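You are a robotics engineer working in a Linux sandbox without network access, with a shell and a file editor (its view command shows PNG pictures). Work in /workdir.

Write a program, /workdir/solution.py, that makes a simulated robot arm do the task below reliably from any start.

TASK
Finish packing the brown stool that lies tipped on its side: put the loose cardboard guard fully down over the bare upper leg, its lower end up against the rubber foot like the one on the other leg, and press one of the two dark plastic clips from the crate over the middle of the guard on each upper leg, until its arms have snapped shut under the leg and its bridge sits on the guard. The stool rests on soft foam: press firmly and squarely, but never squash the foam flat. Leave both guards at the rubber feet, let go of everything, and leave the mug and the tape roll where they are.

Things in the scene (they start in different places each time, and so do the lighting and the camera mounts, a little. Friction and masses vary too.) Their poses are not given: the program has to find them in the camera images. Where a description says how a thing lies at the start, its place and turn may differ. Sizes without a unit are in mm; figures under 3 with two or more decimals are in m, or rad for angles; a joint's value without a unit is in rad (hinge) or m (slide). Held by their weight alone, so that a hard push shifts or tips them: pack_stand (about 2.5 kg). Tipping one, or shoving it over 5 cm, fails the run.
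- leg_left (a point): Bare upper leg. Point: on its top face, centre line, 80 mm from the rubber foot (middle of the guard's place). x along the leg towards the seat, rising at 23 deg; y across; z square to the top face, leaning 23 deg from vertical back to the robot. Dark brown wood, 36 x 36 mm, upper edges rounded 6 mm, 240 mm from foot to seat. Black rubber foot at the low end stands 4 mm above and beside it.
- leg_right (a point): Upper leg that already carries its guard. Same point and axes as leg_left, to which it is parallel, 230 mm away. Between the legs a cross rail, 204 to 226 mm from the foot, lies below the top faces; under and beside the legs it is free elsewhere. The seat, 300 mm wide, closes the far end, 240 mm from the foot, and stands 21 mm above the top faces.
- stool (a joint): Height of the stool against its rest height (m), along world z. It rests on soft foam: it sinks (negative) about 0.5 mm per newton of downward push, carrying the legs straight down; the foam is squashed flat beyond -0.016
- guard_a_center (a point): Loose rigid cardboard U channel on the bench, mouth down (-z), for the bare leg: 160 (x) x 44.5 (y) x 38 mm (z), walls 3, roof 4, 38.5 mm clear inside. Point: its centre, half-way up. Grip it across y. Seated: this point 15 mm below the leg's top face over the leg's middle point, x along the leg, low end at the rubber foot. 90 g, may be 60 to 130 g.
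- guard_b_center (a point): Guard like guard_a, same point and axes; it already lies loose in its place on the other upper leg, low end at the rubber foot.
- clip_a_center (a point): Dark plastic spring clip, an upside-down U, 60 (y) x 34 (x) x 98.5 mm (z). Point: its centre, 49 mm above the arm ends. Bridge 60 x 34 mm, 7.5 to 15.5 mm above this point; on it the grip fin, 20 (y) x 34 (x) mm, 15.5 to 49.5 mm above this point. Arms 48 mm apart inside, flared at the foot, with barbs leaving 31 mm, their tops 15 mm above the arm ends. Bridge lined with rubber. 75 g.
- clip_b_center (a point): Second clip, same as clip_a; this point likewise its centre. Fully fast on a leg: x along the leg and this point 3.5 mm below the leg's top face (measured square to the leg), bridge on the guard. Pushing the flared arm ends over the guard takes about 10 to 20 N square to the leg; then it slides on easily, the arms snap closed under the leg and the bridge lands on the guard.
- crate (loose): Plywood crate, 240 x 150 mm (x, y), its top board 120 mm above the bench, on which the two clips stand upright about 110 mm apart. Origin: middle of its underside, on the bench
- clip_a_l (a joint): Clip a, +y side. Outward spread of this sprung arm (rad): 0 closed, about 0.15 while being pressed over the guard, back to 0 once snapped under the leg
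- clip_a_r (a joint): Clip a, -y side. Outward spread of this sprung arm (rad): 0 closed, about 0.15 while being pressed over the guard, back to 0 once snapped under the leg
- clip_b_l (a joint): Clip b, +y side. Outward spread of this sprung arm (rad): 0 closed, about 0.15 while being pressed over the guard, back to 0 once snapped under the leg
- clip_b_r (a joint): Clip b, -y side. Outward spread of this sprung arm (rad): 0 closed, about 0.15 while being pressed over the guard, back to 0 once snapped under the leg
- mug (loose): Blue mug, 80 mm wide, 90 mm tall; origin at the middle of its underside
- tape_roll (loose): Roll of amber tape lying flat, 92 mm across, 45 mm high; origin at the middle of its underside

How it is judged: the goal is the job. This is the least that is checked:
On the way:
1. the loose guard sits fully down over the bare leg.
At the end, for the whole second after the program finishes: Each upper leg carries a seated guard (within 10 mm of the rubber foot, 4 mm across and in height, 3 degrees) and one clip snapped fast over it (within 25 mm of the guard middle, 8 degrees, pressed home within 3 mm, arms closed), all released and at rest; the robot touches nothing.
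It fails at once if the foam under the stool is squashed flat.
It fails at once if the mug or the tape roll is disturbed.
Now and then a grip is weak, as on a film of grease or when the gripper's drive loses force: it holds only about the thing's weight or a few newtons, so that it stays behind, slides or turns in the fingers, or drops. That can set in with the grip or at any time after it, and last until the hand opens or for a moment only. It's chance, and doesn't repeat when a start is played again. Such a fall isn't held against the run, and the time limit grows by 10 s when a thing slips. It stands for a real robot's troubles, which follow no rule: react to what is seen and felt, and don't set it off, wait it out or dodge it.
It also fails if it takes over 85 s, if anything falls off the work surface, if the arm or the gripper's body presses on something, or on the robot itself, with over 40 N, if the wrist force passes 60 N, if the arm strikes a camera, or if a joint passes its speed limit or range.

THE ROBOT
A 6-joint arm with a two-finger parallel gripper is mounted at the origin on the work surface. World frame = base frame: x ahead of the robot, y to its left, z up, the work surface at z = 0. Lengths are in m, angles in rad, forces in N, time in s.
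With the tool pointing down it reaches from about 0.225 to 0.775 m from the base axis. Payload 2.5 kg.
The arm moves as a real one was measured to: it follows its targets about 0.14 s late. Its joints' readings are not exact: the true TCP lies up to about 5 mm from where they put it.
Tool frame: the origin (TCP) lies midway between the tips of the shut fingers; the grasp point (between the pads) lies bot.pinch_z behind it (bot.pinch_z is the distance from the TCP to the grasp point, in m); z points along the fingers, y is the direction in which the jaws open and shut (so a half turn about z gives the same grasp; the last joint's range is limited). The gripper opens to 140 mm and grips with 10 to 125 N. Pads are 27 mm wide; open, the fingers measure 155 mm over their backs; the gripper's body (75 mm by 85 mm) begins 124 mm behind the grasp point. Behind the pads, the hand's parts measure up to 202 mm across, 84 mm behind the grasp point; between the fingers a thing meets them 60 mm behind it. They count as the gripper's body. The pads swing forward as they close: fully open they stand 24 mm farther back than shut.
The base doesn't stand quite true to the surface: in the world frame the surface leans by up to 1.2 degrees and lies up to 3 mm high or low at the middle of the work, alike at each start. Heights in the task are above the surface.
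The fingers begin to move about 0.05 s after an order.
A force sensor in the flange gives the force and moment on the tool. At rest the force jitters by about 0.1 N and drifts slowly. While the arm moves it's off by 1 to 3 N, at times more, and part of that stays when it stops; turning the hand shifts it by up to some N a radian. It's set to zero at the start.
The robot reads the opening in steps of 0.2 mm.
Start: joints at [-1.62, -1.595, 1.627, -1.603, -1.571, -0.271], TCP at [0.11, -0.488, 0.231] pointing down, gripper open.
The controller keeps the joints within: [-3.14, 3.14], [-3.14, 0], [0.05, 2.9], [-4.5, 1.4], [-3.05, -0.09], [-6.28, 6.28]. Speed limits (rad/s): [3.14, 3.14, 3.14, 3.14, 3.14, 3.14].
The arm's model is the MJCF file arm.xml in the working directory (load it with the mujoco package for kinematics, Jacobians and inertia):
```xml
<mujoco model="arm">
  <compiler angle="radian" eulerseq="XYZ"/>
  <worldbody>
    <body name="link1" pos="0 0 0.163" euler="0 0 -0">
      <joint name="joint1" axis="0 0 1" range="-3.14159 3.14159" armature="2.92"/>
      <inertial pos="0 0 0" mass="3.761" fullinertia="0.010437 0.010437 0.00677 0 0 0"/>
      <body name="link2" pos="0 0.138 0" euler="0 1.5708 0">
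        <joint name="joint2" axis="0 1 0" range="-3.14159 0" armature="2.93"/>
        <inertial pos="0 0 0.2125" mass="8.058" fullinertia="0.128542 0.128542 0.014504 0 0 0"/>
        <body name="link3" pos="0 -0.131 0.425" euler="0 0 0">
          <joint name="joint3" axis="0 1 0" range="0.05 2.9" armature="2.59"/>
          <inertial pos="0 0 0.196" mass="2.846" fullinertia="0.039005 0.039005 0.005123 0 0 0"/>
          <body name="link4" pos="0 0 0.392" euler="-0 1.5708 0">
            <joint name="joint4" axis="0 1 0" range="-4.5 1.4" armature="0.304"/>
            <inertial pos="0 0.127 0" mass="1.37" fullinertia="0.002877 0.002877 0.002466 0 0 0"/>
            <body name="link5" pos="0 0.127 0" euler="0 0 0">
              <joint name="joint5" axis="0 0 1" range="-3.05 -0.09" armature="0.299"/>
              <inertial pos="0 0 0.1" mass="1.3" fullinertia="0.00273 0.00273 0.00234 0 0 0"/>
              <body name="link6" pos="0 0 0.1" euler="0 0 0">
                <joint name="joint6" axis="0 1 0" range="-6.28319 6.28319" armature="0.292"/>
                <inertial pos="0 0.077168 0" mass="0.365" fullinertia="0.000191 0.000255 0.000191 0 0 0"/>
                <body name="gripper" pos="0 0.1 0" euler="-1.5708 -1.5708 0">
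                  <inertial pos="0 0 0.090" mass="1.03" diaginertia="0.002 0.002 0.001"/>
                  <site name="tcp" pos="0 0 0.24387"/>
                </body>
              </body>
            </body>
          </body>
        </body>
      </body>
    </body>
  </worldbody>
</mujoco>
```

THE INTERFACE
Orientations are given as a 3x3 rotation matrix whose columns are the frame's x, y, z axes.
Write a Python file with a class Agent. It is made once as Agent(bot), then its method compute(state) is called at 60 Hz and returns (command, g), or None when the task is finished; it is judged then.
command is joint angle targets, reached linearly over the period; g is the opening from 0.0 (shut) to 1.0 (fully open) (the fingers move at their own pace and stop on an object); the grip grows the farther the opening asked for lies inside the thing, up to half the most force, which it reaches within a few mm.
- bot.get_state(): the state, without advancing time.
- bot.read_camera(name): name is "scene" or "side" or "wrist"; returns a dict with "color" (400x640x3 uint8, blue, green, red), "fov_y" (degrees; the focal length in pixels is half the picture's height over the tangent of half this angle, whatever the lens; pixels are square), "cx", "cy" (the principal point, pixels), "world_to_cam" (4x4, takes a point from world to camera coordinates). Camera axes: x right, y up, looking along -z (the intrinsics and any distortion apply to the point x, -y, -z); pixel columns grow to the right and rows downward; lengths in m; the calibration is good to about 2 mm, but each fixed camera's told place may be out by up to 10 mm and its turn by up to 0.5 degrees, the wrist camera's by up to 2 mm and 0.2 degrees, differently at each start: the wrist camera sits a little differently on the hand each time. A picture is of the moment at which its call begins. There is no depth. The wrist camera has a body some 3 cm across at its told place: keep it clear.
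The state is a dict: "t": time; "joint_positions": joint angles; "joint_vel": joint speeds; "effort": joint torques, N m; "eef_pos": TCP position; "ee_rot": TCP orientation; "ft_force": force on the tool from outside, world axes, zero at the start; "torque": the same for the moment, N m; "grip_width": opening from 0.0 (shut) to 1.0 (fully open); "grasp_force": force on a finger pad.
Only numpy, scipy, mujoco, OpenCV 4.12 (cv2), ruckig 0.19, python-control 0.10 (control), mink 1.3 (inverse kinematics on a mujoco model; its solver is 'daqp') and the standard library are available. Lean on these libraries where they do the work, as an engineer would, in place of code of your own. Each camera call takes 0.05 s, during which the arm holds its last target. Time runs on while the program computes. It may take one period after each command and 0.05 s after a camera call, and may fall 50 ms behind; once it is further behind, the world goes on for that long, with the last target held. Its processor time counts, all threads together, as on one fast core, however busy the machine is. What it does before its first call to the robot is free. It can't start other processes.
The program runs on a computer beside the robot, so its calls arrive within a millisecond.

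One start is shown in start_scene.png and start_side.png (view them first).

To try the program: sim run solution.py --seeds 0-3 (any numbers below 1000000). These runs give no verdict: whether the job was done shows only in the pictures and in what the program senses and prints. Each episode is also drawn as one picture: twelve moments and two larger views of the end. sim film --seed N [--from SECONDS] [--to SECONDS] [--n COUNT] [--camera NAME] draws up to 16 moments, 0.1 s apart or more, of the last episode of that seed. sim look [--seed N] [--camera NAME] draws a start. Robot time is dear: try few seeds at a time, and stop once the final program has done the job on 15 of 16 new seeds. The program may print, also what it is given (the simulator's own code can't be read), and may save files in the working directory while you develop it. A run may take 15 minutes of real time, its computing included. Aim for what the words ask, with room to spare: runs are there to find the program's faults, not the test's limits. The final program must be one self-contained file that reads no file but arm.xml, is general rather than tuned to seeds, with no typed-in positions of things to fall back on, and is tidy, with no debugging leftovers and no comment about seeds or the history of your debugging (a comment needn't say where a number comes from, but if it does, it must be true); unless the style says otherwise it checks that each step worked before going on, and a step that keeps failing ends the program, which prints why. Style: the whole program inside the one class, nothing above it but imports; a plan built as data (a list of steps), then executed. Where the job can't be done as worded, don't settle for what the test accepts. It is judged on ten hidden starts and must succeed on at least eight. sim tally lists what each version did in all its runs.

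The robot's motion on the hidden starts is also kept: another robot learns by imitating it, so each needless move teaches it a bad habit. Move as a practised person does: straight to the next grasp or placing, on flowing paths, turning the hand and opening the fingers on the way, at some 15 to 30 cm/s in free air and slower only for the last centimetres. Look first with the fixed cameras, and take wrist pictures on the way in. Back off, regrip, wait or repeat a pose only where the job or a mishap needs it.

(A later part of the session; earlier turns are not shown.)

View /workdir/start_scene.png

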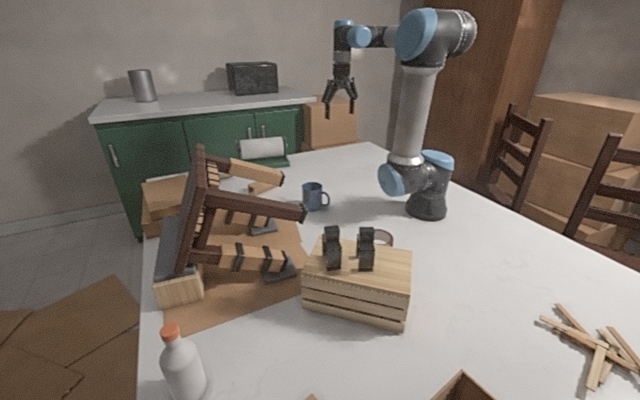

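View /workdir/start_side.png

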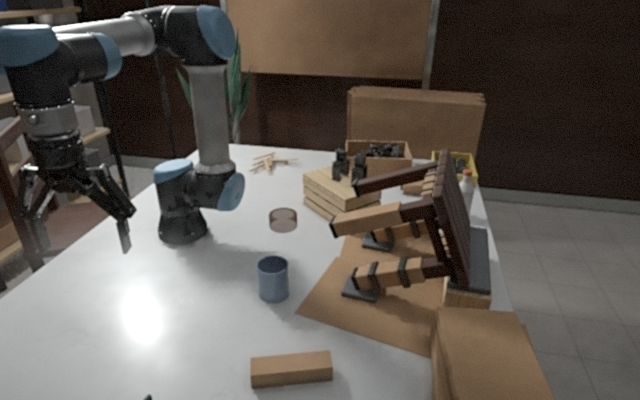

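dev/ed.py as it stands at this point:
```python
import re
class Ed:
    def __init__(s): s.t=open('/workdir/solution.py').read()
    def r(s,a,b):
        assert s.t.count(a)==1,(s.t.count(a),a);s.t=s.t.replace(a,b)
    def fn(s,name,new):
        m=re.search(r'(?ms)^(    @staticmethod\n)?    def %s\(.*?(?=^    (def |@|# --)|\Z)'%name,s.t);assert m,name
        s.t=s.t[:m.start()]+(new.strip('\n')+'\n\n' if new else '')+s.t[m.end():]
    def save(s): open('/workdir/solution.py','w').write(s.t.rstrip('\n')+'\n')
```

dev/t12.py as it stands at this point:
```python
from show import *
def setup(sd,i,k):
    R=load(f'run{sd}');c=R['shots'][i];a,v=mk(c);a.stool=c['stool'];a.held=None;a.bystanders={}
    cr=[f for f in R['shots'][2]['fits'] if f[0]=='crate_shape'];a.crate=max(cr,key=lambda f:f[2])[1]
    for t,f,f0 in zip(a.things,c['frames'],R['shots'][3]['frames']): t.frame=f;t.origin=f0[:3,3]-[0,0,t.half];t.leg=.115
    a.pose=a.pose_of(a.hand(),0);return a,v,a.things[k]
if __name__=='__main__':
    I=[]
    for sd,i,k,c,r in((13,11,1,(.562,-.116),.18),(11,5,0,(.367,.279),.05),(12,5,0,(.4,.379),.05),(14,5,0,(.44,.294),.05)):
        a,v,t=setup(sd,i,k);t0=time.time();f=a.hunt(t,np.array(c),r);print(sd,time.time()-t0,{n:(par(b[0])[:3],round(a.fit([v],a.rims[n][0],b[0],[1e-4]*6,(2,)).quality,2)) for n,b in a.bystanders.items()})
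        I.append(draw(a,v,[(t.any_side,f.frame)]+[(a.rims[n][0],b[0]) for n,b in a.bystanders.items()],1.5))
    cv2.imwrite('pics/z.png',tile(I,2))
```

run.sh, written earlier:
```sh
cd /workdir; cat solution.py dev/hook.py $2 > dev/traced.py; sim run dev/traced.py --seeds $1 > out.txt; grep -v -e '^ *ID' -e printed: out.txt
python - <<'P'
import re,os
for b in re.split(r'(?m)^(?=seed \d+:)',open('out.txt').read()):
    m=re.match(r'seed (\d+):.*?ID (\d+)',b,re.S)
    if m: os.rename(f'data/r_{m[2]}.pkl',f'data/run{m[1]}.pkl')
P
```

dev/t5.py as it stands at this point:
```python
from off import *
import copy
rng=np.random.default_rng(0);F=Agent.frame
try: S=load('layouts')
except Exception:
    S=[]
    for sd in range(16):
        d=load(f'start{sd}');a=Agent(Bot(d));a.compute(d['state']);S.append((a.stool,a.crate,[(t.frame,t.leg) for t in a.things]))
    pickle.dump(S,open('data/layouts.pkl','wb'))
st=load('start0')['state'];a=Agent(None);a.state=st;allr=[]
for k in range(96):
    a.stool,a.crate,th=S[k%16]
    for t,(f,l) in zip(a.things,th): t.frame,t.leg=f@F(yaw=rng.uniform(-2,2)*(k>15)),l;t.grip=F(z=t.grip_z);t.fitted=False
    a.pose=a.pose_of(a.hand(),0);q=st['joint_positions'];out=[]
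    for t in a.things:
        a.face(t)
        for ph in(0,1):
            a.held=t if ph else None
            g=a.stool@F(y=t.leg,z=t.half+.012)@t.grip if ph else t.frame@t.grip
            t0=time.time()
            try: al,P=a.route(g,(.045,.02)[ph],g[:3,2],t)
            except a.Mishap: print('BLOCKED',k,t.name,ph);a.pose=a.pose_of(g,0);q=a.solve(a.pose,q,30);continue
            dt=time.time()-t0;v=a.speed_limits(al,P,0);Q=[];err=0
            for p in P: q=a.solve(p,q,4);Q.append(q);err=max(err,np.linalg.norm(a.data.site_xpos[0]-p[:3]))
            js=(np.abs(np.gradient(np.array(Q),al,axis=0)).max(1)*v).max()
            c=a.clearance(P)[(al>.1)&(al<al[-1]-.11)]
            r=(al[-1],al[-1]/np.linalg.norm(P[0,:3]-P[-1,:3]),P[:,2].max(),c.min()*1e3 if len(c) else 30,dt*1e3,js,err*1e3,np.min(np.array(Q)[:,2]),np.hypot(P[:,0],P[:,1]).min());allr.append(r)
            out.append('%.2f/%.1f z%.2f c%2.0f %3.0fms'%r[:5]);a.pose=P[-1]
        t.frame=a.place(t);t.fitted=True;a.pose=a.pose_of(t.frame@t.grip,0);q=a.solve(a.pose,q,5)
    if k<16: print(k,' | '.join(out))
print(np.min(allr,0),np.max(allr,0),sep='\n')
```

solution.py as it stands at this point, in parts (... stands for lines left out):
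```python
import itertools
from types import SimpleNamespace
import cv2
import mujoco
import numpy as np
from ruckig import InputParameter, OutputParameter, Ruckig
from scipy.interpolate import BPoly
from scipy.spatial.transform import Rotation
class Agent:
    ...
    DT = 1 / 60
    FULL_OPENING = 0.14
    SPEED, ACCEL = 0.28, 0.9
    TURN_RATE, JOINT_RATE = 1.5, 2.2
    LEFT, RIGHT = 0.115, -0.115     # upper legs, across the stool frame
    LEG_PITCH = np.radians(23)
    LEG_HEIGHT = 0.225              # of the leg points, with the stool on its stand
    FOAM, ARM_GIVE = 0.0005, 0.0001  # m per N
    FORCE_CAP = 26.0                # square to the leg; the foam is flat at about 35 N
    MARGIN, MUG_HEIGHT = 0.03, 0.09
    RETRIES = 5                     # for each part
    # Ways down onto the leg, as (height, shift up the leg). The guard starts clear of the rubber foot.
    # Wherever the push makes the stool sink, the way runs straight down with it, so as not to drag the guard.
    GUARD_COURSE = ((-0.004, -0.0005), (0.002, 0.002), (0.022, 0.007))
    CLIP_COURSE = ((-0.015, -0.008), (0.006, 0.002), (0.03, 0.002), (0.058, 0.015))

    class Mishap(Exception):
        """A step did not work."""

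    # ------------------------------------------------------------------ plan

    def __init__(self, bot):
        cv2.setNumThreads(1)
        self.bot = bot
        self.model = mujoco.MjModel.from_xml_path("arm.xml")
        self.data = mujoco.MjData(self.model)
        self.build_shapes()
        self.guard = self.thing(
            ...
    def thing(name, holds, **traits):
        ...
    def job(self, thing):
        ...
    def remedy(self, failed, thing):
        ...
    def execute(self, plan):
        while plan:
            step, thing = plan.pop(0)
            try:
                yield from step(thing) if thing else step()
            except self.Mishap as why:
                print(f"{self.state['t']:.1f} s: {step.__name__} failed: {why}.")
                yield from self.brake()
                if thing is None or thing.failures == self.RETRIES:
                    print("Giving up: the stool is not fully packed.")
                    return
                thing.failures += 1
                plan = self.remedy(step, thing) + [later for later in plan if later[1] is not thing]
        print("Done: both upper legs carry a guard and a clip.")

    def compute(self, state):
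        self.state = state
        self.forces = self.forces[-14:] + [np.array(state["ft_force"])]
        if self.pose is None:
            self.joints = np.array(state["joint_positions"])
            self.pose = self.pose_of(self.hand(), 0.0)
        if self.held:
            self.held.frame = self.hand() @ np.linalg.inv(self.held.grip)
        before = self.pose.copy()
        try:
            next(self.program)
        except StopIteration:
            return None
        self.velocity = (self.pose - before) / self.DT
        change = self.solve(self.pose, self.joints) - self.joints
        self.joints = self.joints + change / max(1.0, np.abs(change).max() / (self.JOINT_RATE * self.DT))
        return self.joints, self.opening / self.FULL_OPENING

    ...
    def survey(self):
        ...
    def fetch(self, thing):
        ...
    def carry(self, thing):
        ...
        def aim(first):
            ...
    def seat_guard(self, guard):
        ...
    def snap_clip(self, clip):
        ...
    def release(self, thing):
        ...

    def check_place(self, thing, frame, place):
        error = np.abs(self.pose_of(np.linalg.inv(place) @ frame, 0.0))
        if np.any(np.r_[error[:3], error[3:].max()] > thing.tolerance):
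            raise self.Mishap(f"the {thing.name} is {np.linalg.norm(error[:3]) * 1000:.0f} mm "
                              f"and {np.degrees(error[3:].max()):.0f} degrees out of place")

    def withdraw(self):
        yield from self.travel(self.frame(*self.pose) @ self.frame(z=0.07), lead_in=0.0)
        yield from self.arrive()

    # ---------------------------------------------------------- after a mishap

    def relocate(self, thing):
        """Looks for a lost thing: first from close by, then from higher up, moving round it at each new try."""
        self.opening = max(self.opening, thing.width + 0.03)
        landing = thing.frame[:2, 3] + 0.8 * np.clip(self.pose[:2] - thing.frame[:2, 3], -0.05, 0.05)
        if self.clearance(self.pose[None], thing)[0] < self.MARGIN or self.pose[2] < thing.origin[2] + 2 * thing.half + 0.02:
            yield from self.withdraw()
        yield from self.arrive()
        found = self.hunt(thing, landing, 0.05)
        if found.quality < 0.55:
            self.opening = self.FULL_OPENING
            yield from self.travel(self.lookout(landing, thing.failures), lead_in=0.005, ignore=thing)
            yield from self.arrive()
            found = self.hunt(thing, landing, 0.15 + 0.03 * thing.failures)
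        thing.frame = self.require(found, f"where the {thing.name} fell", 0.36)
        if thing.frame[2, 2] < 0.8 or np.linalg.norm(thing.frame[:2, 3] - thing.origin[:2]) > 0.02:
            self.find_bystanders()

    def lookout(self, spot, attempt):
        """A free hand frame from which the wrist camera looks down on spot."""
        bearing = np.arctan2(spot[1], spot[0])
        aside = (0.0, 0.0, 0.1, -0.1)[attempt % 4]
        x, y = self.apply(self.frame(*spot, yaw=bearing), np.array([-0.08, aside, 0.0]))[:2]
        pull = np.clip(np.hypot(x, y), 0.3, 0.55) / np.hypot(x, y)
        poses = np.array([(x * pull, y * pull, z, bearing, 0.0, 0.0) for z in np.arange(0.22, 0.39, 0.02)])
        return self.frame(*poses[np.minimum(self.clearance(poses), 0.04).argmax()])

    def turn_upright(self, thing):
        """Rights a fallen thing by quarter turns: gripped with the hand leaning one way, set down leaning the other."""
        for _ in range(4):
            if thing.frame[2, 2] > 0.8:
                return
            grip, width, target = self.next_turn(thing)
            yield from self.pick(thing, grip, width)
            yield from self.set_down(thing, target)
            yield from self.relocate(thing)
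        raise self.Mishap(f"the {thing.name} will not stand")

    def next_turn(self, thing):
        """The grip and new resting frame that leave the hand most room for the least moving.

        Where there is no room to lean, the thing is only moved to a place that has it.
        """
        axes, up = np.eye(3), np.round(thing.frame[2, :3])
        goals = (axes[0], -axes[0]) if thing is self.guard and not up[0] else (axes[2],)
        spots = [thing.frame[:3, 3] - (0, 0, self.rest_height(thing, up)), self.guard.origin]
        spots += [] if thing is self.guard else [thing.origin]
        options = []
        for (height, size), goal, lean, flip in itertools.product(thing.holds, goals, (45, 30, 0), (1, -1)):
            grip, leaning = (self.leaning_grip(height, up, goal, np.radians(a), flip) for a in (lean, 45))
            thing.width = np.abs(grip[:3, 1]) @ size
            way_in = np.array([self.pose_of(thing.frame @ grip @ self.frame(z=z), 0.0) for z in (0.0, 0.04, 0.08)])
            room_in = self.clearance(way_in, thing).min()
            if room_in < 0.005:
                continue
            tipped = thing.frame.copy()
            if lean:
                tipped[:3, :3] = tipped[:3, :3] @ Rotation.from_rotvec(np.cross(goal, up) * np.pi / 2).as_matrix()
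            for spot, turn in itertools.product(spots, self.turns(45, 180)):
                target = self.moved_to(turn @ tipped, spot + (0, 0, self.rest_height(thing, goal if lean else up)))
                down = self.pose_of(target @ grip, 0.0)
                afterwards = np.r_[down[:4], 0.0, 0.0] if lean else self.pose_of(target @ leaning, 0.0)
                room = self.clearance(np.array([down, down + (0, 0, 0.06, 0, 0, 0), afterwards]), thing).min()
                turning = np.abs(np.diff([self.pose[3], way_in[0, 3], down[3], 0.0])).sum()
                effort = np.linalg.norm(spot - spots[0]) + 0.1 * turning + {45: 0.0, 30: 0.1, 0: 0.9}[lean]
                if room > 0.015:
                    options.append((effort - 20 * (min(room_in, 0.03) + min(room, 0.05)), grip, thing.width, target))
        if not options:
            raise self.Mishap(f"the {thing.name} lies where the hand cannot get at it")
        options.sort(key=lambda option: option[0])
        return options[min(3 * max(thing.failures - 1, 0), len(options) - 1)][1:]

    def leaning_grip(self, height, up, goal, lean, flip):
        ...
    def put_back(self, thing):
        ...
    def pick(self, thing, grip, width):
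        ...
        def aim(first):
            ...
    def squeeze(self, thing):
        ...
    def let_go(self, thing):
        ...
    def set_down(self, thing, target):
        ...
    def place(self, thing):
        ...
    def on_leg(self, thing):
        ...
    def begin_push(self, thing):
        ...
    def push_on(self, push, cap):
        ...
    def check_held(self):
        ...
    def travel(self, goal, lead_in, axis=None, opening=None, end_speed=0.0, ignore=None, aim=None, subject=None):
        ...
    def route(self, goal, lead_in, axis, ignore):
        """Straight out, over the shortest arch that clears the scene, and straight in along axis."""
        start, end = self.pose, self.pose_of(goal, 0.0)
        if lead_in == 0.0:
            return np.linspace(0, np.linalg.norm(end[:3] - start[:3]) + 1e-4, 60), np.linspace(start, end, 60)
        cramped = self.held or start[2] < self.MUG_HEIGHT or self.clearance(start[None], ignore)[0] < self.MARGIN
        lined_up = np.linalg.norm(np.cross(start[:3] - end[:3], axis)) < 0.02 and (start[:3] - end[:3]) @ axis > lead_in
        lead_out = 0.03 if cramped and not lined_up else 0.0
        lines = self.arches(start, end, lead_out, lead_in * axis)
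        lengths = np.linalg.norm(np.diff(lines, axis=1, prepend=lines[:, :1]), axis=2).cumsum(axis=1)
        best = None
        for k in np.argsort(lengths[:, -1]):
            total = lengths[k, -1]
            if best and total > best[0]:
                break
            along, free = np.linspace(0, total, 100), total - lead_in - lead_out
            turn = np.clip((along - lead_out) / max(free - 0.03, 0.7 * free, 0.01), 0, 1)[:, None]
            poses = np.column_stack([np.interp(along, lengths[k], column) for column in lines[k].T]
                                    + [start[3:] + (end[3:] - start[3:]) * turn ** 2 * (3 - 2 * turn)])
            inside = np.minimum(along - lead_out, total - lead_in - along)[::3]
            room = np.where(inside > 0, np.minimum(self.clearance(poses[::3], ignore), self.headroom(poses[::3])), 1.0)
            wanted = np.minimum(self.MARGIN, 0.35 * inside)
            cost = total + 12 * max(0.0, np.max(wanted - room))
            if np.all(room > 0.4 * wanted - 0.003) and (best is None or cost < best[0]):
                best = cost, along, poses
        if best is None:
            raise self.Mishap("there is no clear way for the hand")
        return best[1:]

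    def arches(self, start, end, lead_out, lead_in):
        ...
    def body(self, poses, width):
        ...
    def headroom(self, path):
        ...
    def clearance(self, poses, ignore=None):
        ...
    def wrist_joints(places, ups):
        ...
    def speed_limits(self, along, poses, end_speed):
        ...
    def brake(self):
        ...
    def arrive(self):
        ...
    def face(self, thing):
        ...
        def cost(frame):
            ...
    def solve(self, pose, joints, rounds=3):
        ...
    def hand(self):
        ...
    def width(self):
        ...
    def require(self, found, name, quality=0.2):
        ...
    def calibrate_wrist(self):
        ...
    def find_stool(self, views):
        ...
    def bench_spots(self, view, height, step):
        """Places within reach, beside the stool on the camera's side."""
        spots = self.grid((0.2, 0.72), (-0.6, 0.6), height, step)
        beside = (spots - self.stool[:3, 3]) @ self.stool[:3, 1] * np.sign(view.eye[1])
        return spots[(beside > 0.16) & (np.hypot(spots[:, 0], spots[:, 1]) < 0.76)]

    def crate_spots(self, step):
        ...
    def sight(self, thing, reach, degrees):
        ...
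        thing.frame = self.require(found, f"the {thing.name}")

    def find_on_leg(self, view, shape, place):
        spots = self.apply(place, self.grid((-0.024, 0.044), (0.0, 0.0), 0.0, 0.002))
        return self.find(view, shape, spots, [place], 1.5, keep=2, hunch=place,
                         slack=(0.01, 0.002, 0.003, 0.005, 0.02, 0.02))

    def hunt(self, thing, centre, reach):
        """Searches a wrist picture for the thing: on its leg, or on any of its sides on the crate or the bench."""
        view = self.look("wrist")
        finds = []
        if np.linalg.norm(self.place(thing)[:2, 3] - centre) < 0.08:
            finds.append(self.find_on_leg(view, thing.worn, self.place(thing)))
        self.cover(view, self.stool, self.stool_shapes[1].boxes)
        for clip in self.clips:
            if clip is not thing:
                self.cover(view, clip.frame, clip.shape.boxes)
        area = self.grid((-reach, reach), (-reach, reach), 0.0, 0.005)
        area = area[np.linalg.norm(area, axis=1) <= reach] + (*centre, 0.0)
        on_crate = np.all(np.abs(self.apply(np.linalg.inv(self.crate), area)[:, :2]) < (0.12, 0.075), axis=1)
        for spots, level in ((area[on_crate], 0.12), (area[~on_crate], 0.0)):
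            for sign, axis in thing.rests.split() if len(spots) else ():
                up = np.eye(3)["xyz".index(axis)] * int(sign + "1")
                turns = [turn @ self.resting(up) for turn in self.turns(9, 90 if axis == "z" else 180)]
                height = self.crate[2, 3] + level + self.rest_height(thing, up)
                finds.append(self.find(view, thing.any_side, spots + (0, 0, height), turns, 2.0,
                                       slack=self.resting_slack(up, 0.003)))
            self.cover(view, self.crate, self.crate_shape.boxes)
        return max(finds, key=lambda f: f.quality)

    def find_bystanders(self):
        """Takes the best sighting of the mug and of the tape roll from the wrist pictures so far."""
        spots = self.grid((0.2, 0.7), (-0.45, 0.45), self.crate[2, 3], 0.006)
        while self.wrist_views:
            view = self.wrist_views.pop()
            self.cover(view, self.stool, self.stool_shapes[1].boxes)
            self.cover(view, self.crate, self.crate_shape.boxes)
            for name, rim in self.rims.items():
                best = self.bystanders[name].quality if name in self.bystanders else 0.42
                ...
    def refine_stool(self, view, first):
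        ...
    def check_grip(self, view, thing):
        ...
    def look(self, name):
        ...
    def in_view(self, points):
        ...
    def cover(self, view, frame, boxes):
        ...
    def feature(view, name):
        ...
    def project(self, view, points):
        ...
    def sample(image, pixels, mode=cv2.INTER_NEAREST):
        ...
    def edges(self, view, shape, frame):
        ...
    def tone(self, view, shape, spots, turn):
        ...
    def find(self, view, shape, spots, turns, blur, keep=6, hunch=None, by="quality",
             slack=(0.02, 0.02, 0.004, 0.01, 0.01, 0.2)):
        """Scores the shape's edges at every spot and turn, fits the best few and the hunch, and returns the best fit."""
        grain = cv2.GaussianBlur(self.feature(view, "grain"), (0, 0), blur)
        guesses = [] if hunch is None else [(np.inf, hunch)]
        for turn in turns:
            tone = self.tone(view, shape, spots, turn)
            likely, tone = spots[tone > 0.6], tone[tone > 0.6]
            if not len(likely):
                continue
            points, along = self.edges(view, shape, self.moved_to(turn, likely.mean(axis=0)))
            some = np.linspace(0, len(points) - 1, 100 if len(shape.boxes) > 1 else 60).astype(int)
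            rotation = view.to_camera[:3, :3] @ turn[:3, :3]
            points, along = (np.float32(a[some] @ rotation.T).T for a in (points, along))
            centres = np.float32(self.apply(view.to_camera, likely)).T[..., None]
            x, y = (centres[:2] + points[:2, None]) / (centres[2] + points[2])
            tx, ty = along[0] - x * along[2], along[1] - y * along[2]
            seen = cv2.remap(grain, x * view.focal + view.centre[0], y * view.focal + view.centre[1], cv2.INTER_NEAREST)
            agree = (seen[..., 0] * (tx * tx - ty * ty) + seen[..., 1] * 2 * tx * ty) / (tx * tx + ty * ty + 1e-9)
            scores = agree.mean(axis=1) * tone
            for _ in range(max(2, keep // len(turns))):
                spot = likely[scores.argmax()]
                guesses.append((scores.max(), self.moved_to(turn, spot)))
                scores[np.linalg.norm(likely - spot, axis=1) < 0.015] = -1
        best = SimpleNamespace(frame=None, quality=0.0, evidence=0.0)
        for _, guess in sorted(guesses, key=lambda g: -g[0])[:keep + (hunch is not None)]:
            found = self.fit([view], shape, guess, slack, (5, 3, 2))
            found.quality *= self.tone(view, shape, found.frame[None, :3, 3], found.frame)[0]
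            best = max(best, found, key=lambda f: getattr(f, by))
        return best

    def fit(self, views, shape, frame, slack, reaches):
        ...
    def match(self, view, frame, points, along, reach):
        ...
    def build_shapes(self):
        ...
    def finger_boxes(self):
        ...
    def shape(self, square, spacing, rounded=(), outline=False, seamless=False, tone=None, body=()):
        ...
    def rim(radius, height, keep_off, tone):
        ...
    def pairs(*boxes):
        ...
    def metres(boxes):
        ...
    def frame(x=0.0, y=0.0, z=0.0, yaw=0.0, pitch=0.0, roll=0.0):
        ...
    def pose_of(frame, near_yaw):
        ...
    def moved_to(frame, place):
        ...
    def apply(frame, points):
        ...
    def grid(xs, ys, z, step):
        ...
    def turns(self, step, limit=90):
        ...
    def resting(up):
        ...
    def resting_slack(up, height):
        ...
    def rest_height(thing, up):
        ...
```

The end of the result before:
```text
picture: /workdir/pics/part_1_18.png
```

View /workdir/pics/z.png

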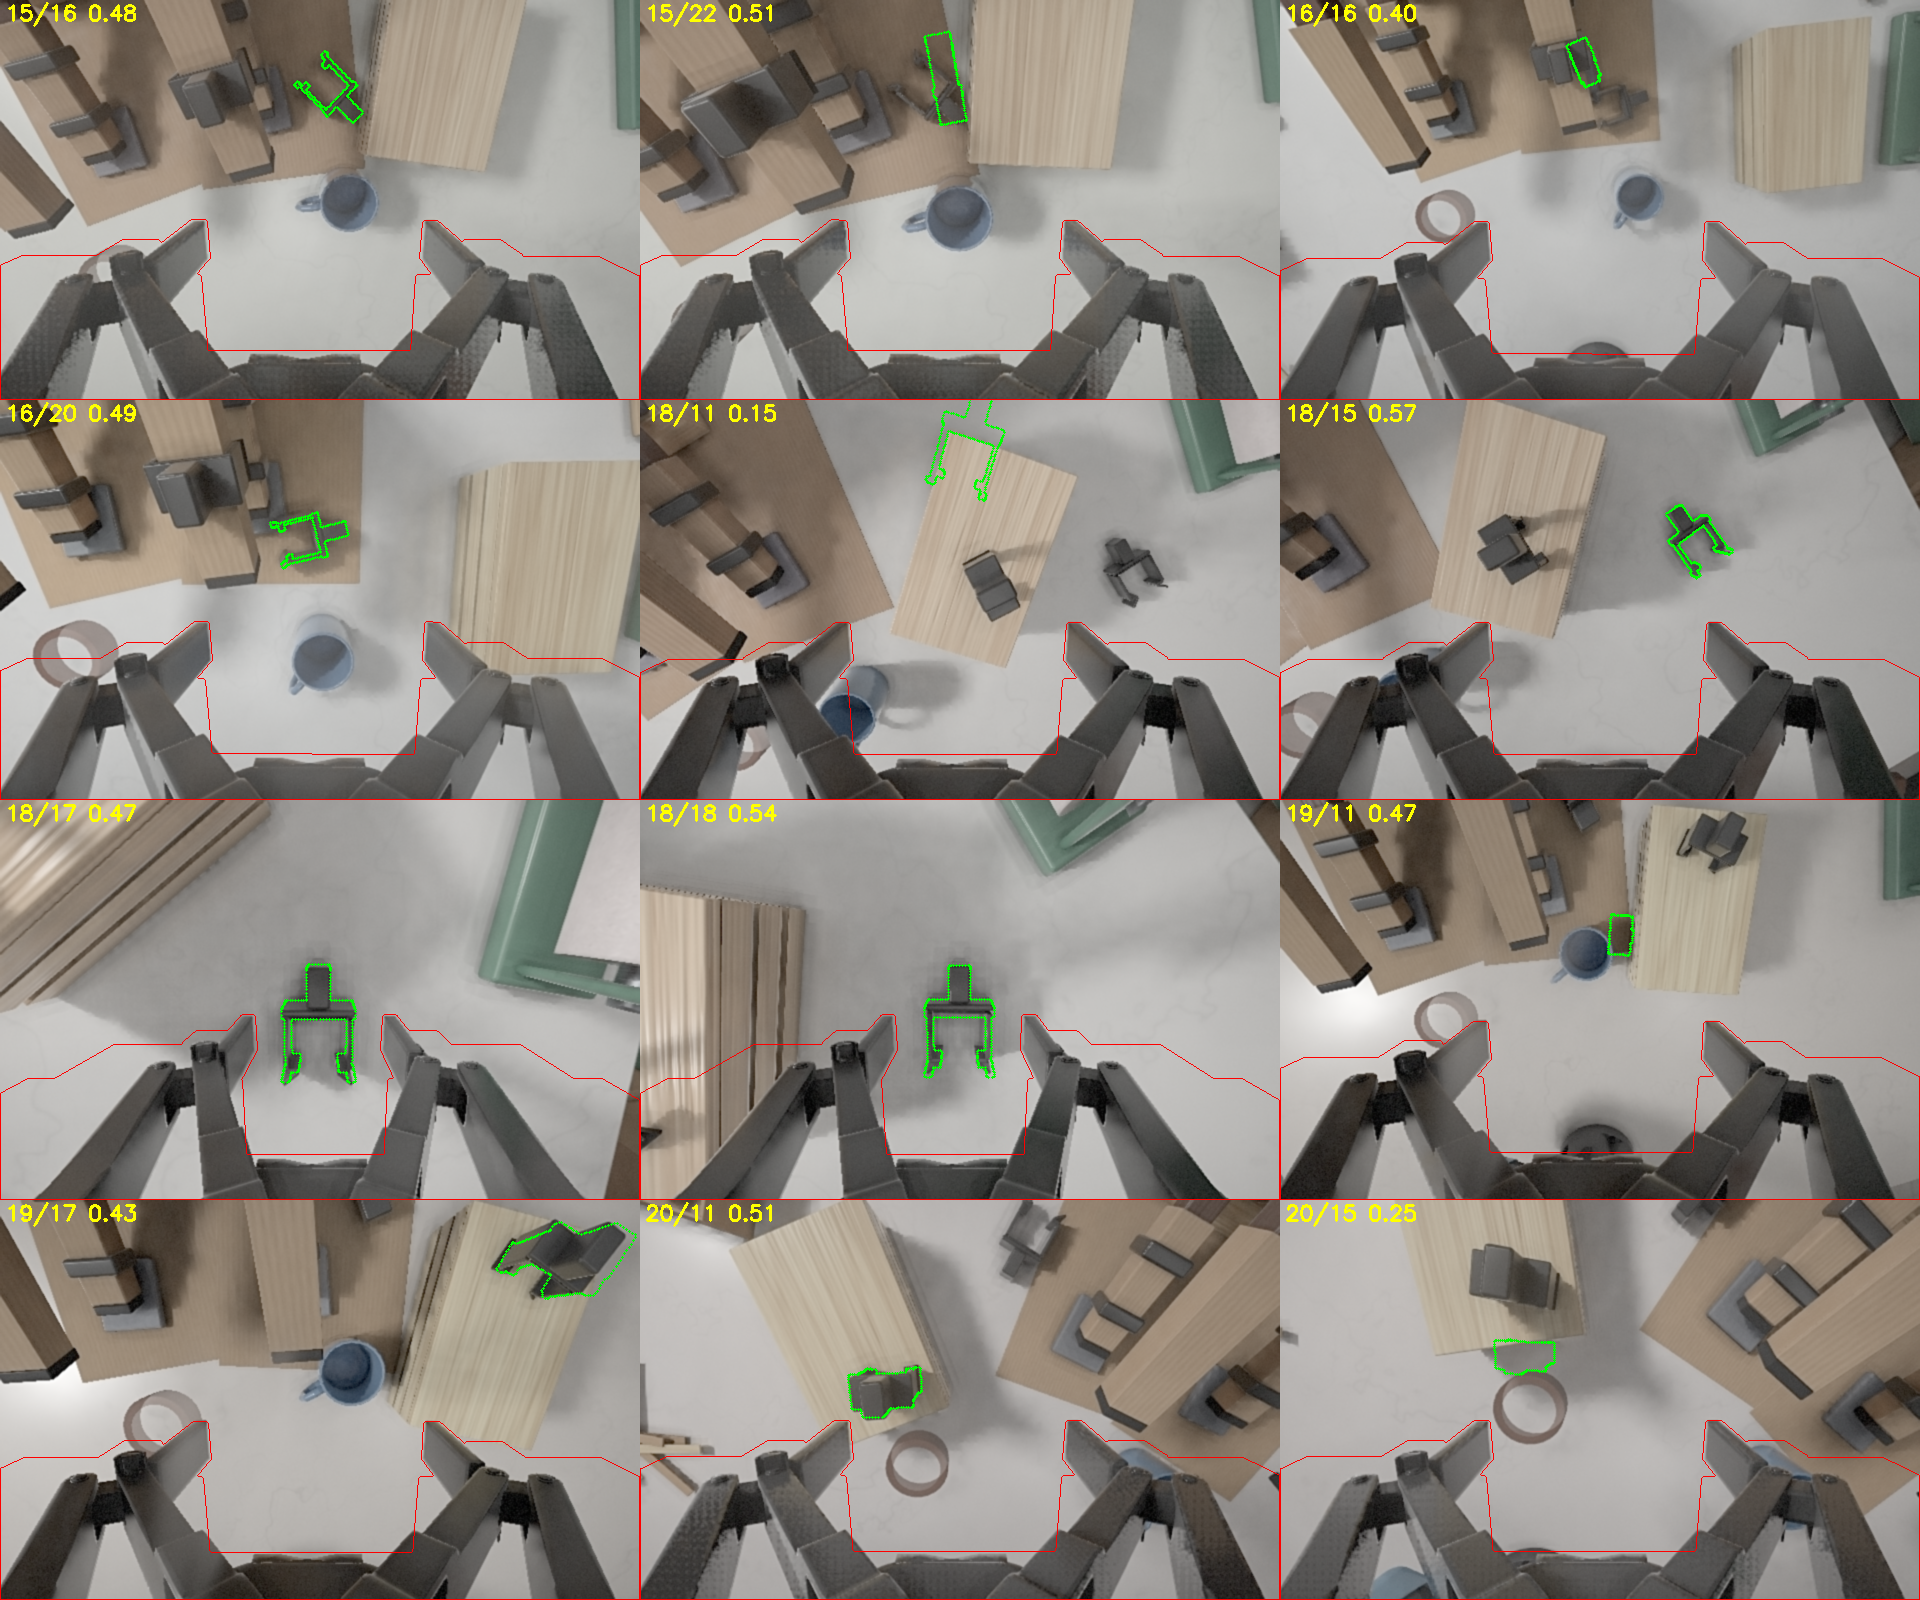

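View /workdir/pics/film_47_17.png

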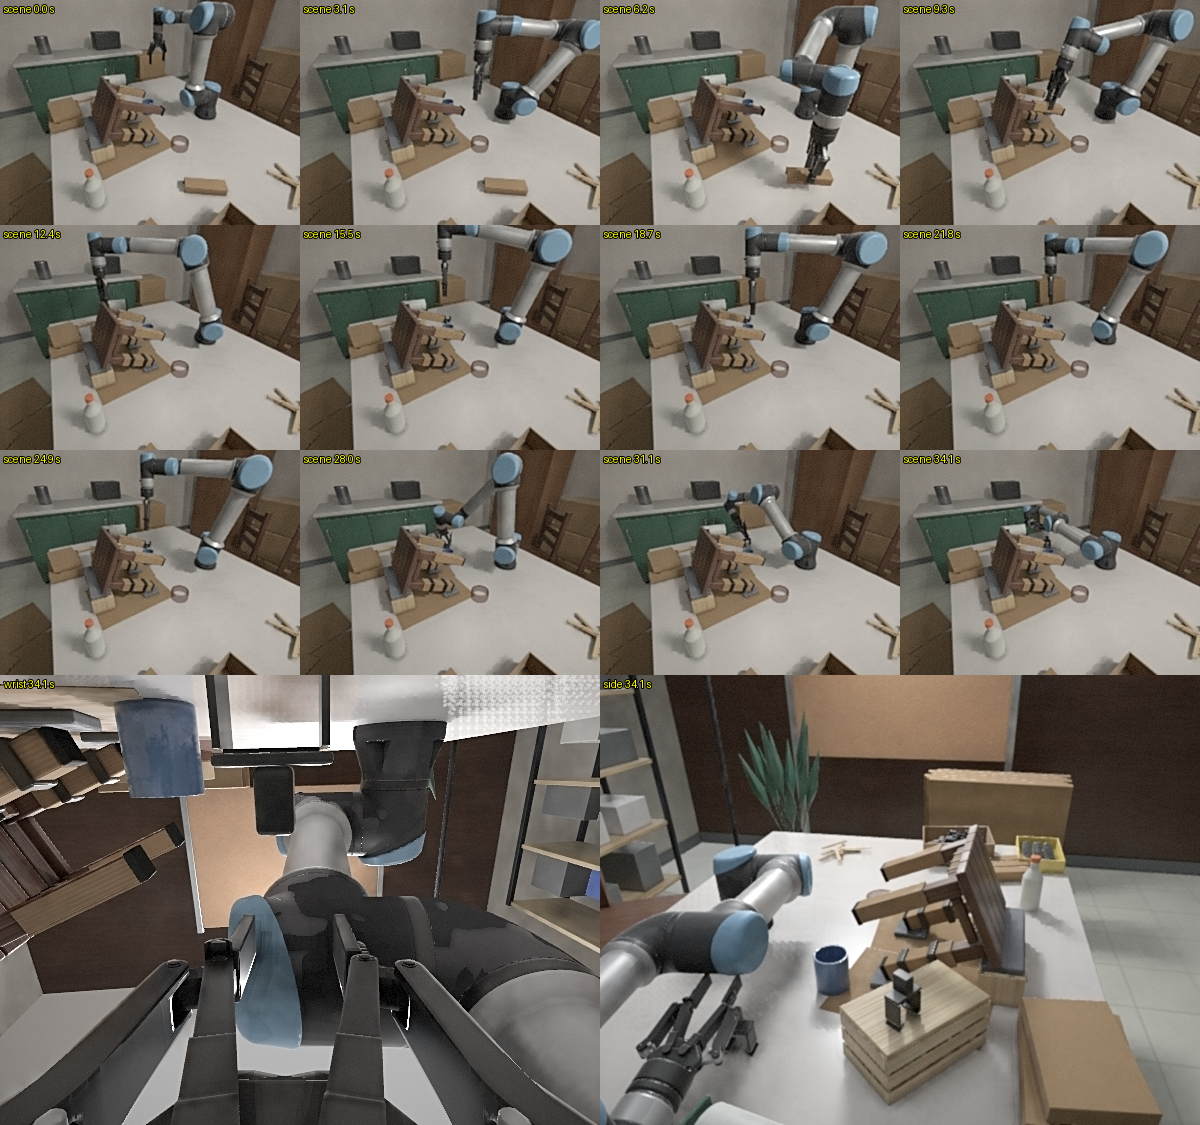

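```bash
cd /workdir/dev; python - <<'E'
from ed import Ed
e=Ed()
e.r('''        """A step did not work."""
''','''        """A step did not work."""

    class DeadEnd(Mishap):
        """A step did not work, and trying again would not help."""
''')
e.r("if thing is None or thing.failures == self.RETRIES:","if isinstance(why, self.DeadEnd) or thing is None or thing.failures == self.RETRIES:")
e.r('self.Mishap(f"the {thing.name} lies where','self.DeadEnd(f"the {thing.name} lies where')
e.r('self.Mishap(f"the {thing.name} will not','self.DeadEnd(f"the {thing.name} will not')
e.r("""        change = self.solve(self.pose, self.joints) - self.joints
""","""        solved = self.solve(self.pose, self.joints)
        if solved is None:
            print("Giving up: the arm cannot reach where it has to go.")
            return None
        change = solved - self.joints
""")
e.fn('solve','''
    def solve(self, pose, joints):
        """Damped least-squares inverse kinematics, starting from joints. None if the pose is out of reach."""
        tool = self.frame(*pose)[:3, :3] * (1, -1, -1)
        jacobian = np.zeros((6, 6))
        for _ in range(20):
            self.data.qpos[:] = joints
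            mujoco.mj_kinematics(self.model, self.data)
            mujoco.mj_comPos(self.model, self.data)
            mujoco.mj_jacSite(self.model, self.data, jacobian[:3], jacobian[3:], 0)
            twist = Rotation.from_matrix(tool @ self.data.site_xmat[0].reshape(3, 3).T).as_rotvec()
            error = np.r_[pose[:3] - self.data.site_xpos[0], twist]
            if np.abs(error).max() < 1e-5:
                return joints
            step = jacobian.T @ np.linalg.solve(jacobian @ jacobian.T + 1e-5 * np.eye(6), error)
            joints = np.clip(joints + step / max(1.0, np.abs(step).max() / 0.3),
                             self.model.jnt_range[:, 0] + 0.05, self.model.jnt_range[:, 1] - 0.05)
        return None
''')
e.fn('withdraw','''
    def withdraw(self):
        """Backs the hand off along the fingers, or more steeply if it leans far."""
        back = self.frame(*self.pose)[:3, 2]
        back = back if back[2] > 0.85 else np.array([0.3 * back[0], 0.3 * back[1], 1.0])
        yield from self.travel(self.frame(*0.07 * back) @ self.frame(*self.pose), lead_in=0.0)
        yield from self.arrive()
''')
e.fn('relocate','''
    def relocate(self, thing):
        """Looks for a thing that has left the fingers: first from close by, then from high above."""
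        self.opening = max(self.opening, thing.width + 0.03)
        landing = thing.frame[:2, 3].copy()
        if self.pose[2] < thing.origin[2] + 2 * thing.half + 0.02 or self.clearance(self.pose[None], thing)[0] < 0.025:
            yield from self.withdraw()
        yield from self.arrive()
        found = self.hunt(thing, landing, 0.06)
        for lookout in self.lookouts(landing):
            if found.quality > 0.5:
                break
            yield from self.travel(lookout, lead_in=0.005, opening=self.FULL_OPENING, ignore=thing)
            yield from self.arrive()
            found = max(found, self.hunt(thing, landing, 0.36), key=lambda f: f.quality)
        if found.quality < 0.42:
            raise self.DeadEnd(f"cannot make out where the {thing.name} fell")
        thing.frame = found.frame
        if thing.frame[2, 2] < 0.8 or np.linalg.norm(thing.frame[:2, 3] - thing.origin[:2]) > 0.02:
            self.find_bystanders()
''')
e.fn('lookout','''
    def lookouts(self, spot):
        """Hand frames from which the wrist camera looks down on spot, and on either side of it."""
        for aside in (0.0, 0.3 * np.sign(spot[1]), -0.3 * np.sign(spot[1])):
            bearing, radius = np.arctan2(spot[1], spot[0]) + aside, np.clip(np.hypot(*spot) - 0.06, 0.32, 0.5)
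            yield self.frame(yaw=bearing) @ self.frame(x=radius, z=0.37, pitch=0.12)
''')
e.fn('hunt','''
    def hunt(self, thing, centre, reach):
        """Searches a wrist picture for the thing: on its leg, or on any of its sides on the crate or the bench."""
        view = self.look("wrist")
        finds = []
        if np.linalg.norm(self.place(thing)[:2, 3] - centre) < 0.08:
            finds.append(self.find_on_leg(view, thing.worn, self.place(thing)))
        self.cover(view, self.stool, self.stool_shapes[1].boxes)
        for clip in self.clips:
            if clip is not thing:
                self.cover(view, clip.frame, clip.shape.boxes + (-0.008, 0.008))
        area = self.grid((-reach, reach), (-reach, reach), 0.0, 0.006)
        area = area[np.linalg.norm(area, axis=1) <= reach] + (*centre, 0.0)
        area = area[self.in_work_area(area)]
        on_crate = np.all(np.abs(self.apply(np.linalg.inv(self.crate), area)[:, :2]) < (0.12, 0.075), axis=1)
        for spots, level in ((area[on_crate], 0.12), (area[~on_crate], 0.0)):
            for sign, axis in thing.rests.split():
                up = np.eye(3)["xyz".index(axis)] * int(sign + "1")
                turns = [turn @ self.resting(up) for turn in self.turns(9, 90 if axis == "z" else 180)]
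                height = self.crate[2, 3] + level + self.rest_height(thing, up)
                finds.append(self.find(view, thing.any_side, spots + (0, 0, height), turns, 2.0, keep=10, by="evidence",
                                       slack=self.resting_slack(up, 0.003)))
            self.cover(view, self.crate, self.crate_shape.boxes)
        for found in finds:
            found.quality *= np.clip(found.evidence / 22, 0, 1)     # a small outline is easily matched by chance
        return max(finds, key=lambda f: f.quality)
''')
e.r("spots[(beside > 0.16) & (np.hypot(spots[:, 0], spots[:, 1]) < 0.76)]","""spots[(beside > 0.16) & self.in_work_area(spots)]

    @staticmethod
    def in_work_area(spots):
        radius = np.hypot(spots[:, 0], spots[:, 1])
        return (radius > 0.22) & (radius < 0.76) & (np.abs(spots[:, 1]) < 0.58)""")
e.r('''        grain = cv2.GaussianBlur(self.feature(view, "grain"), (0, 0), blur)
''','''        grain = cv2.GaussianBlur(self.feature(view, "grain"), (0, 0), blur)
        if shape.tone and len(spots) > 1000:
            nearby = cv2.dilate(cv2.blur(self.feature(view, shape.tone) * view.free, (7, 7)), np.ones((61, 61), np.uint8))
            spots = spots[self.sample(nearby, self.project(view, spots[:, None] + (0, 0, shape.body[:, 2].mean())))[:, 0] > 0.6]
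''')
e.r("""        for turn in turns:
            tone""","""        for turn in turns if len(spots) else ():
            tone""")
e.r("        best = None\n        for k in np.argsort","        best, at_ends = None, self.clearance(np.array([start, end]), ignore).min()\n        for k in np.argsort")
e.r("np.all(room > 0.4 * wanted - 0.003)","np.all(room > np.minimum(0.4 * wanted, max(at_ends, 0.007)) - 0.003)")
e.r("0: 0.9}","0: 5.0}")
e.r("if room > 0.015:","if room > 0.025:")
e.save()
E
cat > t15.py <<'E'
from t12 import *
for sd,k in((15,2),(16,2),(17,1),(18,1),(19,1),(20,1),(13,1),(11,0),(12,0),(14,0)):
    S=load(f'run{sd}')['shots'];idx=[i for i,c in enumerate(S) if c.get('step')=='relocate'];land=S[idx[0]]['frames'][k][:2,3]
    for i in idx[:8]:
        a,v,t=setup(sd,i,k);t0=time.time();f=a.hunt(t,land,.36)
        print(sd,i,'%.1fs q%.2f e%.0f'%(time.time()-t0,f.quality,f.evidence),f.frame is not None and ((f.frame[:3,3]*1e3).round(),f.frame[2,:3].round()))
E
sed -i 's/a.solve(a.pose,q,[0-9]*)/a.solve(a.pose,q)/g; s/a.solve(p,q,4)/a.solve(p,q)/' t5.py
export OMP_NUM_THREADS=1; (python t5.py | grep -v '|' > /tmp/a) & python t15.py 2>&1 | sed 's/array//g'; wait; cat /tmp/a
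```

```text
15 15 1.2s q0.17 e9 (([ 565., -327.,   29.]), ([-0.,  1., -0.]))
15 16 1.4s q0.41 e20 (([ 515., -237.,   15.]), ([ 1., -0.,  0.]))
15 17 1.4s q0.32 e16 (([ 515., -237.,   14.]), ([ 1., -0.,  0.]))
15 18 1.1s q0.36 e20 (([ 513., -233.,   14.]), ([ 1., -0., -0.]))
15 19 1.1s q0.33 e19 (([ 513., -233.,   14.]), ([1., 0., 0.]))
15 20 1.2s q0.42 e23 (([ 518., -240.,   15.]), ([ 1., -0.,  0.]))
16 15 1.4s q0.11 e7 (([ 679., -248.,   29.]), ([ 0.,  1., -0.]))
16 16 1.3s q0.20 e11 (([ 530., -174.,   14.]), ([1., 0., 0.]))
16 17 1.3s q0.24 e13 (([ 530., -178.,   14.]), ([ 1.,  0., -0.]))
16 18 1.5s q0.12 e8 (([567., 129.,  28.]), ([-0.,  1., -0.]))
16 19 1.5s q0.11 e8 (([570., 104.,  28.]), ([0., 1., 0.]))
16 20 1.1s q0.45 e20 (([ 531., -180.,   14.]), ([ 1., -0.,  0.]))
Traceback (most recent call last):
  File "/workdir/dev/t15.py", line 3, in <module>
    S=load(f'run{sd}')['shots'];idx=[i for i,c in enumerate(S) if c.get('step')=='relocate'];land=S[idx[0]]['frames'][k][:2,3]
      ~~~~^^^^^^^^^^^^
  File "/workdir/dev/lib.py", line 3, in load
    def load(n): return pickle.load(open(f'/workdir/data/{n}.pkl','rb'))
                                    ~~~~^^^^^^^^^^^^^^^^^^^^^^^^^^^^^^^
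FileNotFoundError: [Errno 2] No such file or directory: '/workdir/data/run17.pkl'
[ 0.2282  1.0777  0.2312 10.271  12.3236  0.5511  0.      0.7835  0.2552]
[  1.0861   1.9641   0.4033 265.306  138.6926   2.4079   0.0154   1.8294   0.6117]
```

```bash
cd /workdir/dev; sed -i 's/(15,2),(16,2),(17,1),//' t15.py; OMP_NUM_THREADS=1 python t15.py 2>&1 | sed 's/array//g'
```

```text
18 10 1.0s q0.34 e14 (([ 354., -447.,   47.]), ([-0., -0.,  1.]))
18 11 1.2s q0.58 e34 (([ 268., -488.,   16.]), ([ 1., -0., -0.]))
18 12 1.2s q0.61 e36 (([ 268., -487.,   16.]), ([ 1., -0., -0.]))
18 13 1.1s q0.59 e35 (([ 268., -484.,   16.]), ([1., 0., 0.]))
19 10 1.2s q0.17 e9 (([ 606., -175.,   47.]), ([-0.,  0.,  1.]))
19 11 1.2s q0.19 e11 (([ 404., -187.,   30.]), ([-0.,  1.,  0.]))
19 12 1.2s q0.18 e9 (([ 404., -175.,   47.]), ([-0., -0.,  1.]))
19 13 0.7s q0.18 e11 (([507., -61.,  47.]), ([0., 0., 1.]))
19 18 1.0s q0.17 e13 (([464., 161.,  30.]), ([-0.,  1.,  0.]))
19 19 1.2s q0.17 e11 (([ 399., -174.,   30.]), ([-0.,  1., -0.]))
20 10 1.0s q0.35 e14 (([559., 151.,  31.]), ([0., 1., 0.]))
20 11 1.0s q0.48 e32 (([594., 192.,  16.]), ([ 1.,  0., -0.]))
20 12 1.1s q0.50 e32 (([593., 192.,  16.]), ([ 1.,  0., -0.]))
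20 13 1.0s q0.04 e6 (([386., 368., 151.]), ([-0.,  1.,  0.]))
13 10 1.0s q0.17 e10 (([625., 177.,  30.]), ([ 0.,  1., -0.]))
13 11 1.3s q0.70 e33 (([ 510., -198.,   15.]), ([ 1., -0., -0.]))
11 5 0.8s q0.79 e46 (([388., 293.,  20.]), ([-0., -0.,  1.]))
12 5 0.5s q0.84 e57 (([385., 377.,  18.]), ([-0., -0.,  1.]))
14 5 0.5s q0.73 e49 (([433., 296.,  19.]), ([0., 0., 1.]))
```

```bash
cd /workdir/dev; python - <<'E'
from ed import Ed
e=Ed()
e.r("""        finds = []
        if np.linalg.norm(self.place(thing)[:2, 3] - centre) < 0.08:
            finds.append(self.find_on_leg(view, thing.worn, self.place(thing)))
""","""        if np.linalg.norm(self.place(thing)[:2, 3] - centre) < 0.08:
            found = max((self.find_on_leg(view, thing.worn, self.place(thing) @ self.frame(z=z))
                         for z in np.arange(0.0, thing.half, 0.008)), key=lambda f: f.quality)
            if found.quality > 0.5:
                return found
""")
e.r("        for spots, level in ((area","        finds = []\n        for spots, level in ((area")
e.r("            if found.quality > 0.5:\n                break","            if found.quality > 0.45:\n                break")
e.r("if found.quality < 0.42:","if found.quality < 0.38:")
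e.r("(0.05, 0.006, 0.025))","(0.05, 0.006, thing.half + 0.005))")
e.save()
E
cat > drop.py <<'E'

Traced=Agent
class Agent(Traced):
    t0=None;plan_=None
    CASES={'542.8':(1,'carry',.05),'531.7':(0,'carry',.9),'538.2':(0,'carry',1.1),'588.0':(0,'seat_guard',.5),'578.4':(1,'snap_clip',.85),'621.5':(0,'carry',.8),'475.4':(1,'carry',.96),'579.1':(2,'carry',.3)}
    def compute(s,st):
        r=super().compute(st)
        if r is None: return r
        if s.plan_ is None: s.plan_=s.CASES[min(s.CASES,key=lambda k:abs(float(k)-s.stool[0,3]*1e3))];print('INJECT',s.plan_)
        if s.t0 is None and s.stepname==s.plan_[1] and s.held is s.things[s.plan_[0]]: s.t0=st['t']+s.plan_[2]
        if s.t0 and s.t0<st['t']<s.t0+.15: return r[0],r[1]+.015/.14
        if s.t0 and s.t0+.15<st['t']<s.t0+.2 and s.plan_[1]!='carry' and s.held: s.force_fail=1
        return r
    force_fail=0
    def push_on(s,p,c):
        if s.force_fail==1: s.force_fail=2;s.t0=-9;p.deadline=0
        yield from super().push_on(p,c)
E
bash run.sh 5-10 dev/drop.py | grep -v -e placed -e mount -e drawn | cut -c1-190
```

```text
seed 5: ran (24.07 s, 0.59 s of it while the program computed)
  peaks (forces smoothed over 0.04 s; joint_speed as a share of its limit): {'wrist_N': 13.71, 'joint_speed': 0.63}
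    INJECT (1, 'carry', 0.05)
    8.03 seat_guard dur 1.5 Fmax [1.7 1.3 5.7] gap end 1.3 min 1.0 xy [-3.2  0. ]
    10.84   WEAK carry
    11.89   GRIP [0.9, 0.0, 34.3, 0.0, -0.4, 0.0] [0.47, 0.44]
    12.31   GRIP [0.7, 0.0, 33.7, 0.0, -0.5, 0.0] [0.56, 0.37]
    14.29 snap_clip dur 1.6 Fmax [ 2.3  1.  14.9] gap end 1.2 min 1.1 xy [-0.  0.]
    21.68 snap_clip dur 1.6 Fmax [ 2.2  2.  14.4] gap end 3.0 min 1.8 xy [0. 0.]
    Done: both upper legs carry a guard and a clip.
seed 6: ran (28.69 s, 1.06 s of it while the program computed)
  peaks (forces smoothed over 0.04 s; joint_speed as a share of its limit): {'wrist_N': 20.17, 'joint_speed': 0.43}
    INJECT (0, 'carry', 0.9)
    4.92   WEAK carry
    5.1 s: carry failed: the guard is no longer in the fingers.
    5.42   HUNT shot 5 [ 0.555 -0.282] 0.06 q0.63 (array([ 564., -306.,   20.]), array([-0., -0.,  1.])) [0.63, 0.41, 0.53] []
    12.54 seat_guard dur 1.6 Fmax [4.3 3.3 5.4] gap end 0.2 min -0.7 xy [-3.2 -0.2]
    19.22 snap_clip dur 1.8 Fmax [ 2.5  1.9 21.2] gap end 1.2 min 0.2 xy [-1.6 -0. ]
    26.24 snap_clip dur 1.8 Fmax [ 1.7  2.3 18.1] gap end -2.8 min -3.8 xy [-1.  0.]
    Done: both upper legs carry a guard and a clip.
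seed 7: ran (30.97 s, 0.99 s of it while the program computed)
  peaks (forces smoothed over 0.04 s; joint_speed as a share of its limit): {'wrist_N': 22.74, 'joint_speed': 0.35}
    INJECT (0, 'carry', 1.1)
    5.36   WEAK carry
    6.28   WEAK carry
    6.5 s: carry failed: the guard is no longer in the fingers.
    6.78   HUNT shot 5 [0.346 0.274] 0.06 q0.85 (array([332., 281.,  16.]), array([-0.,  0.,  1.])) [0.85, 0.54, 0.75, 0.61] []
    12.96 seat_guard dur 1.5 Fmax [3.7 1.4 6.7] gap end 0.5 min 0.2 xy [-3.  0.]
    20.41 snap_clip dur 1.7 Fmax [ 6.6  1.6 24.4] gap end 5.1 min 4.2 xy [-2.6 -0. ]
    28.57 snap_clip dur 1.8 Fmax [ 2.2  1.7 20.4] gap end 0.3 min -0.9 xy [-2.2 -0. ]
    Done: both upper legs carry a guard and a clip.
seed 8: ran (23.05 s, 2.32 s of it while the program computed)
  peaks (forces smoothed over 0.04 s; joint_speed as a share of its limit): {'wrist_N': 47.35, 'joint_speed': 0.4}
    INJECT (0, 'seat_guard', 0.5)
    4.11   WEAK carry
    4.3 s: carry failed: the guard is no longer in the fingers.
    4.64   HUNT shot 5 [ 0.532 -0.275] 0.06 q0.55 (array([ 531., -275.,   17.]), array([-0., -0.,  1.])) [0.55, 0.37, 0.31] []
    6.36   WEAK carry
    6.5 s: carry failed: the guard is no longer in the fingers.
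    6.86   HUNT shot 8 [ 0.531 -0.275] 0.06 q0.32 (array([ 550., -267.,   18.]), array([-0., -0.,  1.])) [0.41, 0.31, 0.37] []
    8.95   HUNT shot 9 [ 0.531 -0.275] 0.36 q0.70 (array([ 529., -274.,   18.]), array([-0., -0.,  1.])) [0.7, 0.54, 0.57, 0.51] []
    16.08   WEAK seat_guard
    16.18 seat_guard dur 0.7 Fmax [1.1 1.5 0.9] gap end 18.5 min 18.5 xy [-0. -0.]
    16.2 s: seat_guard failed: the guard sticks 19 mm above its place.
    19.4 s: put_back failed: the hand bumped into something.
    20.5 s: put_back failed: the hand bumped into something.
    21.6 s: put_back failed: the hand bumped into something.
    Giving up: the stool is not fully packed.
seed 9: ran (32.41 s, 0.76 s of it while the program computed)
  peaks (forces smoothed over 0.04 s; joint_speed as a share of its limit): {'wrist_N': 23.2, 'joint_speed': 0.61}
    INJECT (1, 'snap_clip', 0.85)
    3.54   WEAK carry
    6.51   GRIP [-0.2, 0.0, -0.3, 0.0, 1.5, 0.0] [0.63, 0.66]
    8.49 seat_guard dur 1.6 Fmax [2.9 1.9 6. ] gap end -1.4 min -2.0 xy [-3. -0.]
    14.39   WEAK snap_clip
    14.49 snap_clip dur 1.0 Fmax [ 1.9  1.7 10.6] gap end 12.6 min 12.6 xy [0. 0.]
    14.5 s: snap_clip failed: the first clip sticks 13 mm above its place.
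    20.76 snap_clip dur 4.5 Fmax [ 3.6  3.1 23.8] gap end 14.9 min 14.7 xy [-12.   -1.9]
    20.8 s: snap_clip failed: the first clip sticks 15 mm above its place.
    22.99 snap_clip dur 0.5 Fmax [ 1.5  0.8 15.3] gap end -1.4 min -1.7 xy [-10.1  -0.9]
    29.96 snap_clip dur 1.7 Fmax [ 3.3  2.1 15.7] gap end 0.5 min -0.5 xy [-0.4  0. ]
    Done: both upper legs carry a guard and a clip.
seed 10: ran (30.47 s, 0.82 s of it while the program computed)
  peaks (forces smoothed over 0.04 s; joint_speed as a share of its limit): {'wrist_N': 14.11, 'joint_speed': 0.36}
    INJECT (0, 'carry', 0.8)
    5.99   WEAK carry
    6.2 s: carry failed: the guard is no longer in the fingers.
    6.47   HUNT shot 5 [0.5   0.327] 0.06 q0.88 (array([506., 342.,  19.]), array([-0.,  0.,  1.])) [0.88, 0.54, 0.65, 0.39] []
    12.70 seat_guard dur 1.5 Fmax [5.  1.2 6.7] gap end 1.2 min 0.7 xy [-3.  0.]
    20.05 snap_clip dur 1.6 Fmax [ 3.1  2.6 15.9] gap end 5.4 min 4.5 xy [ 0. -0.]
    28.07 snap_clip dur 1.6 Fmax [ 1.8  1.2 13.9] gap end 2.6 min 1.5 xy [ 0. -0.]
    Done: both upper legs carry a guard and a clip.
6 run
```

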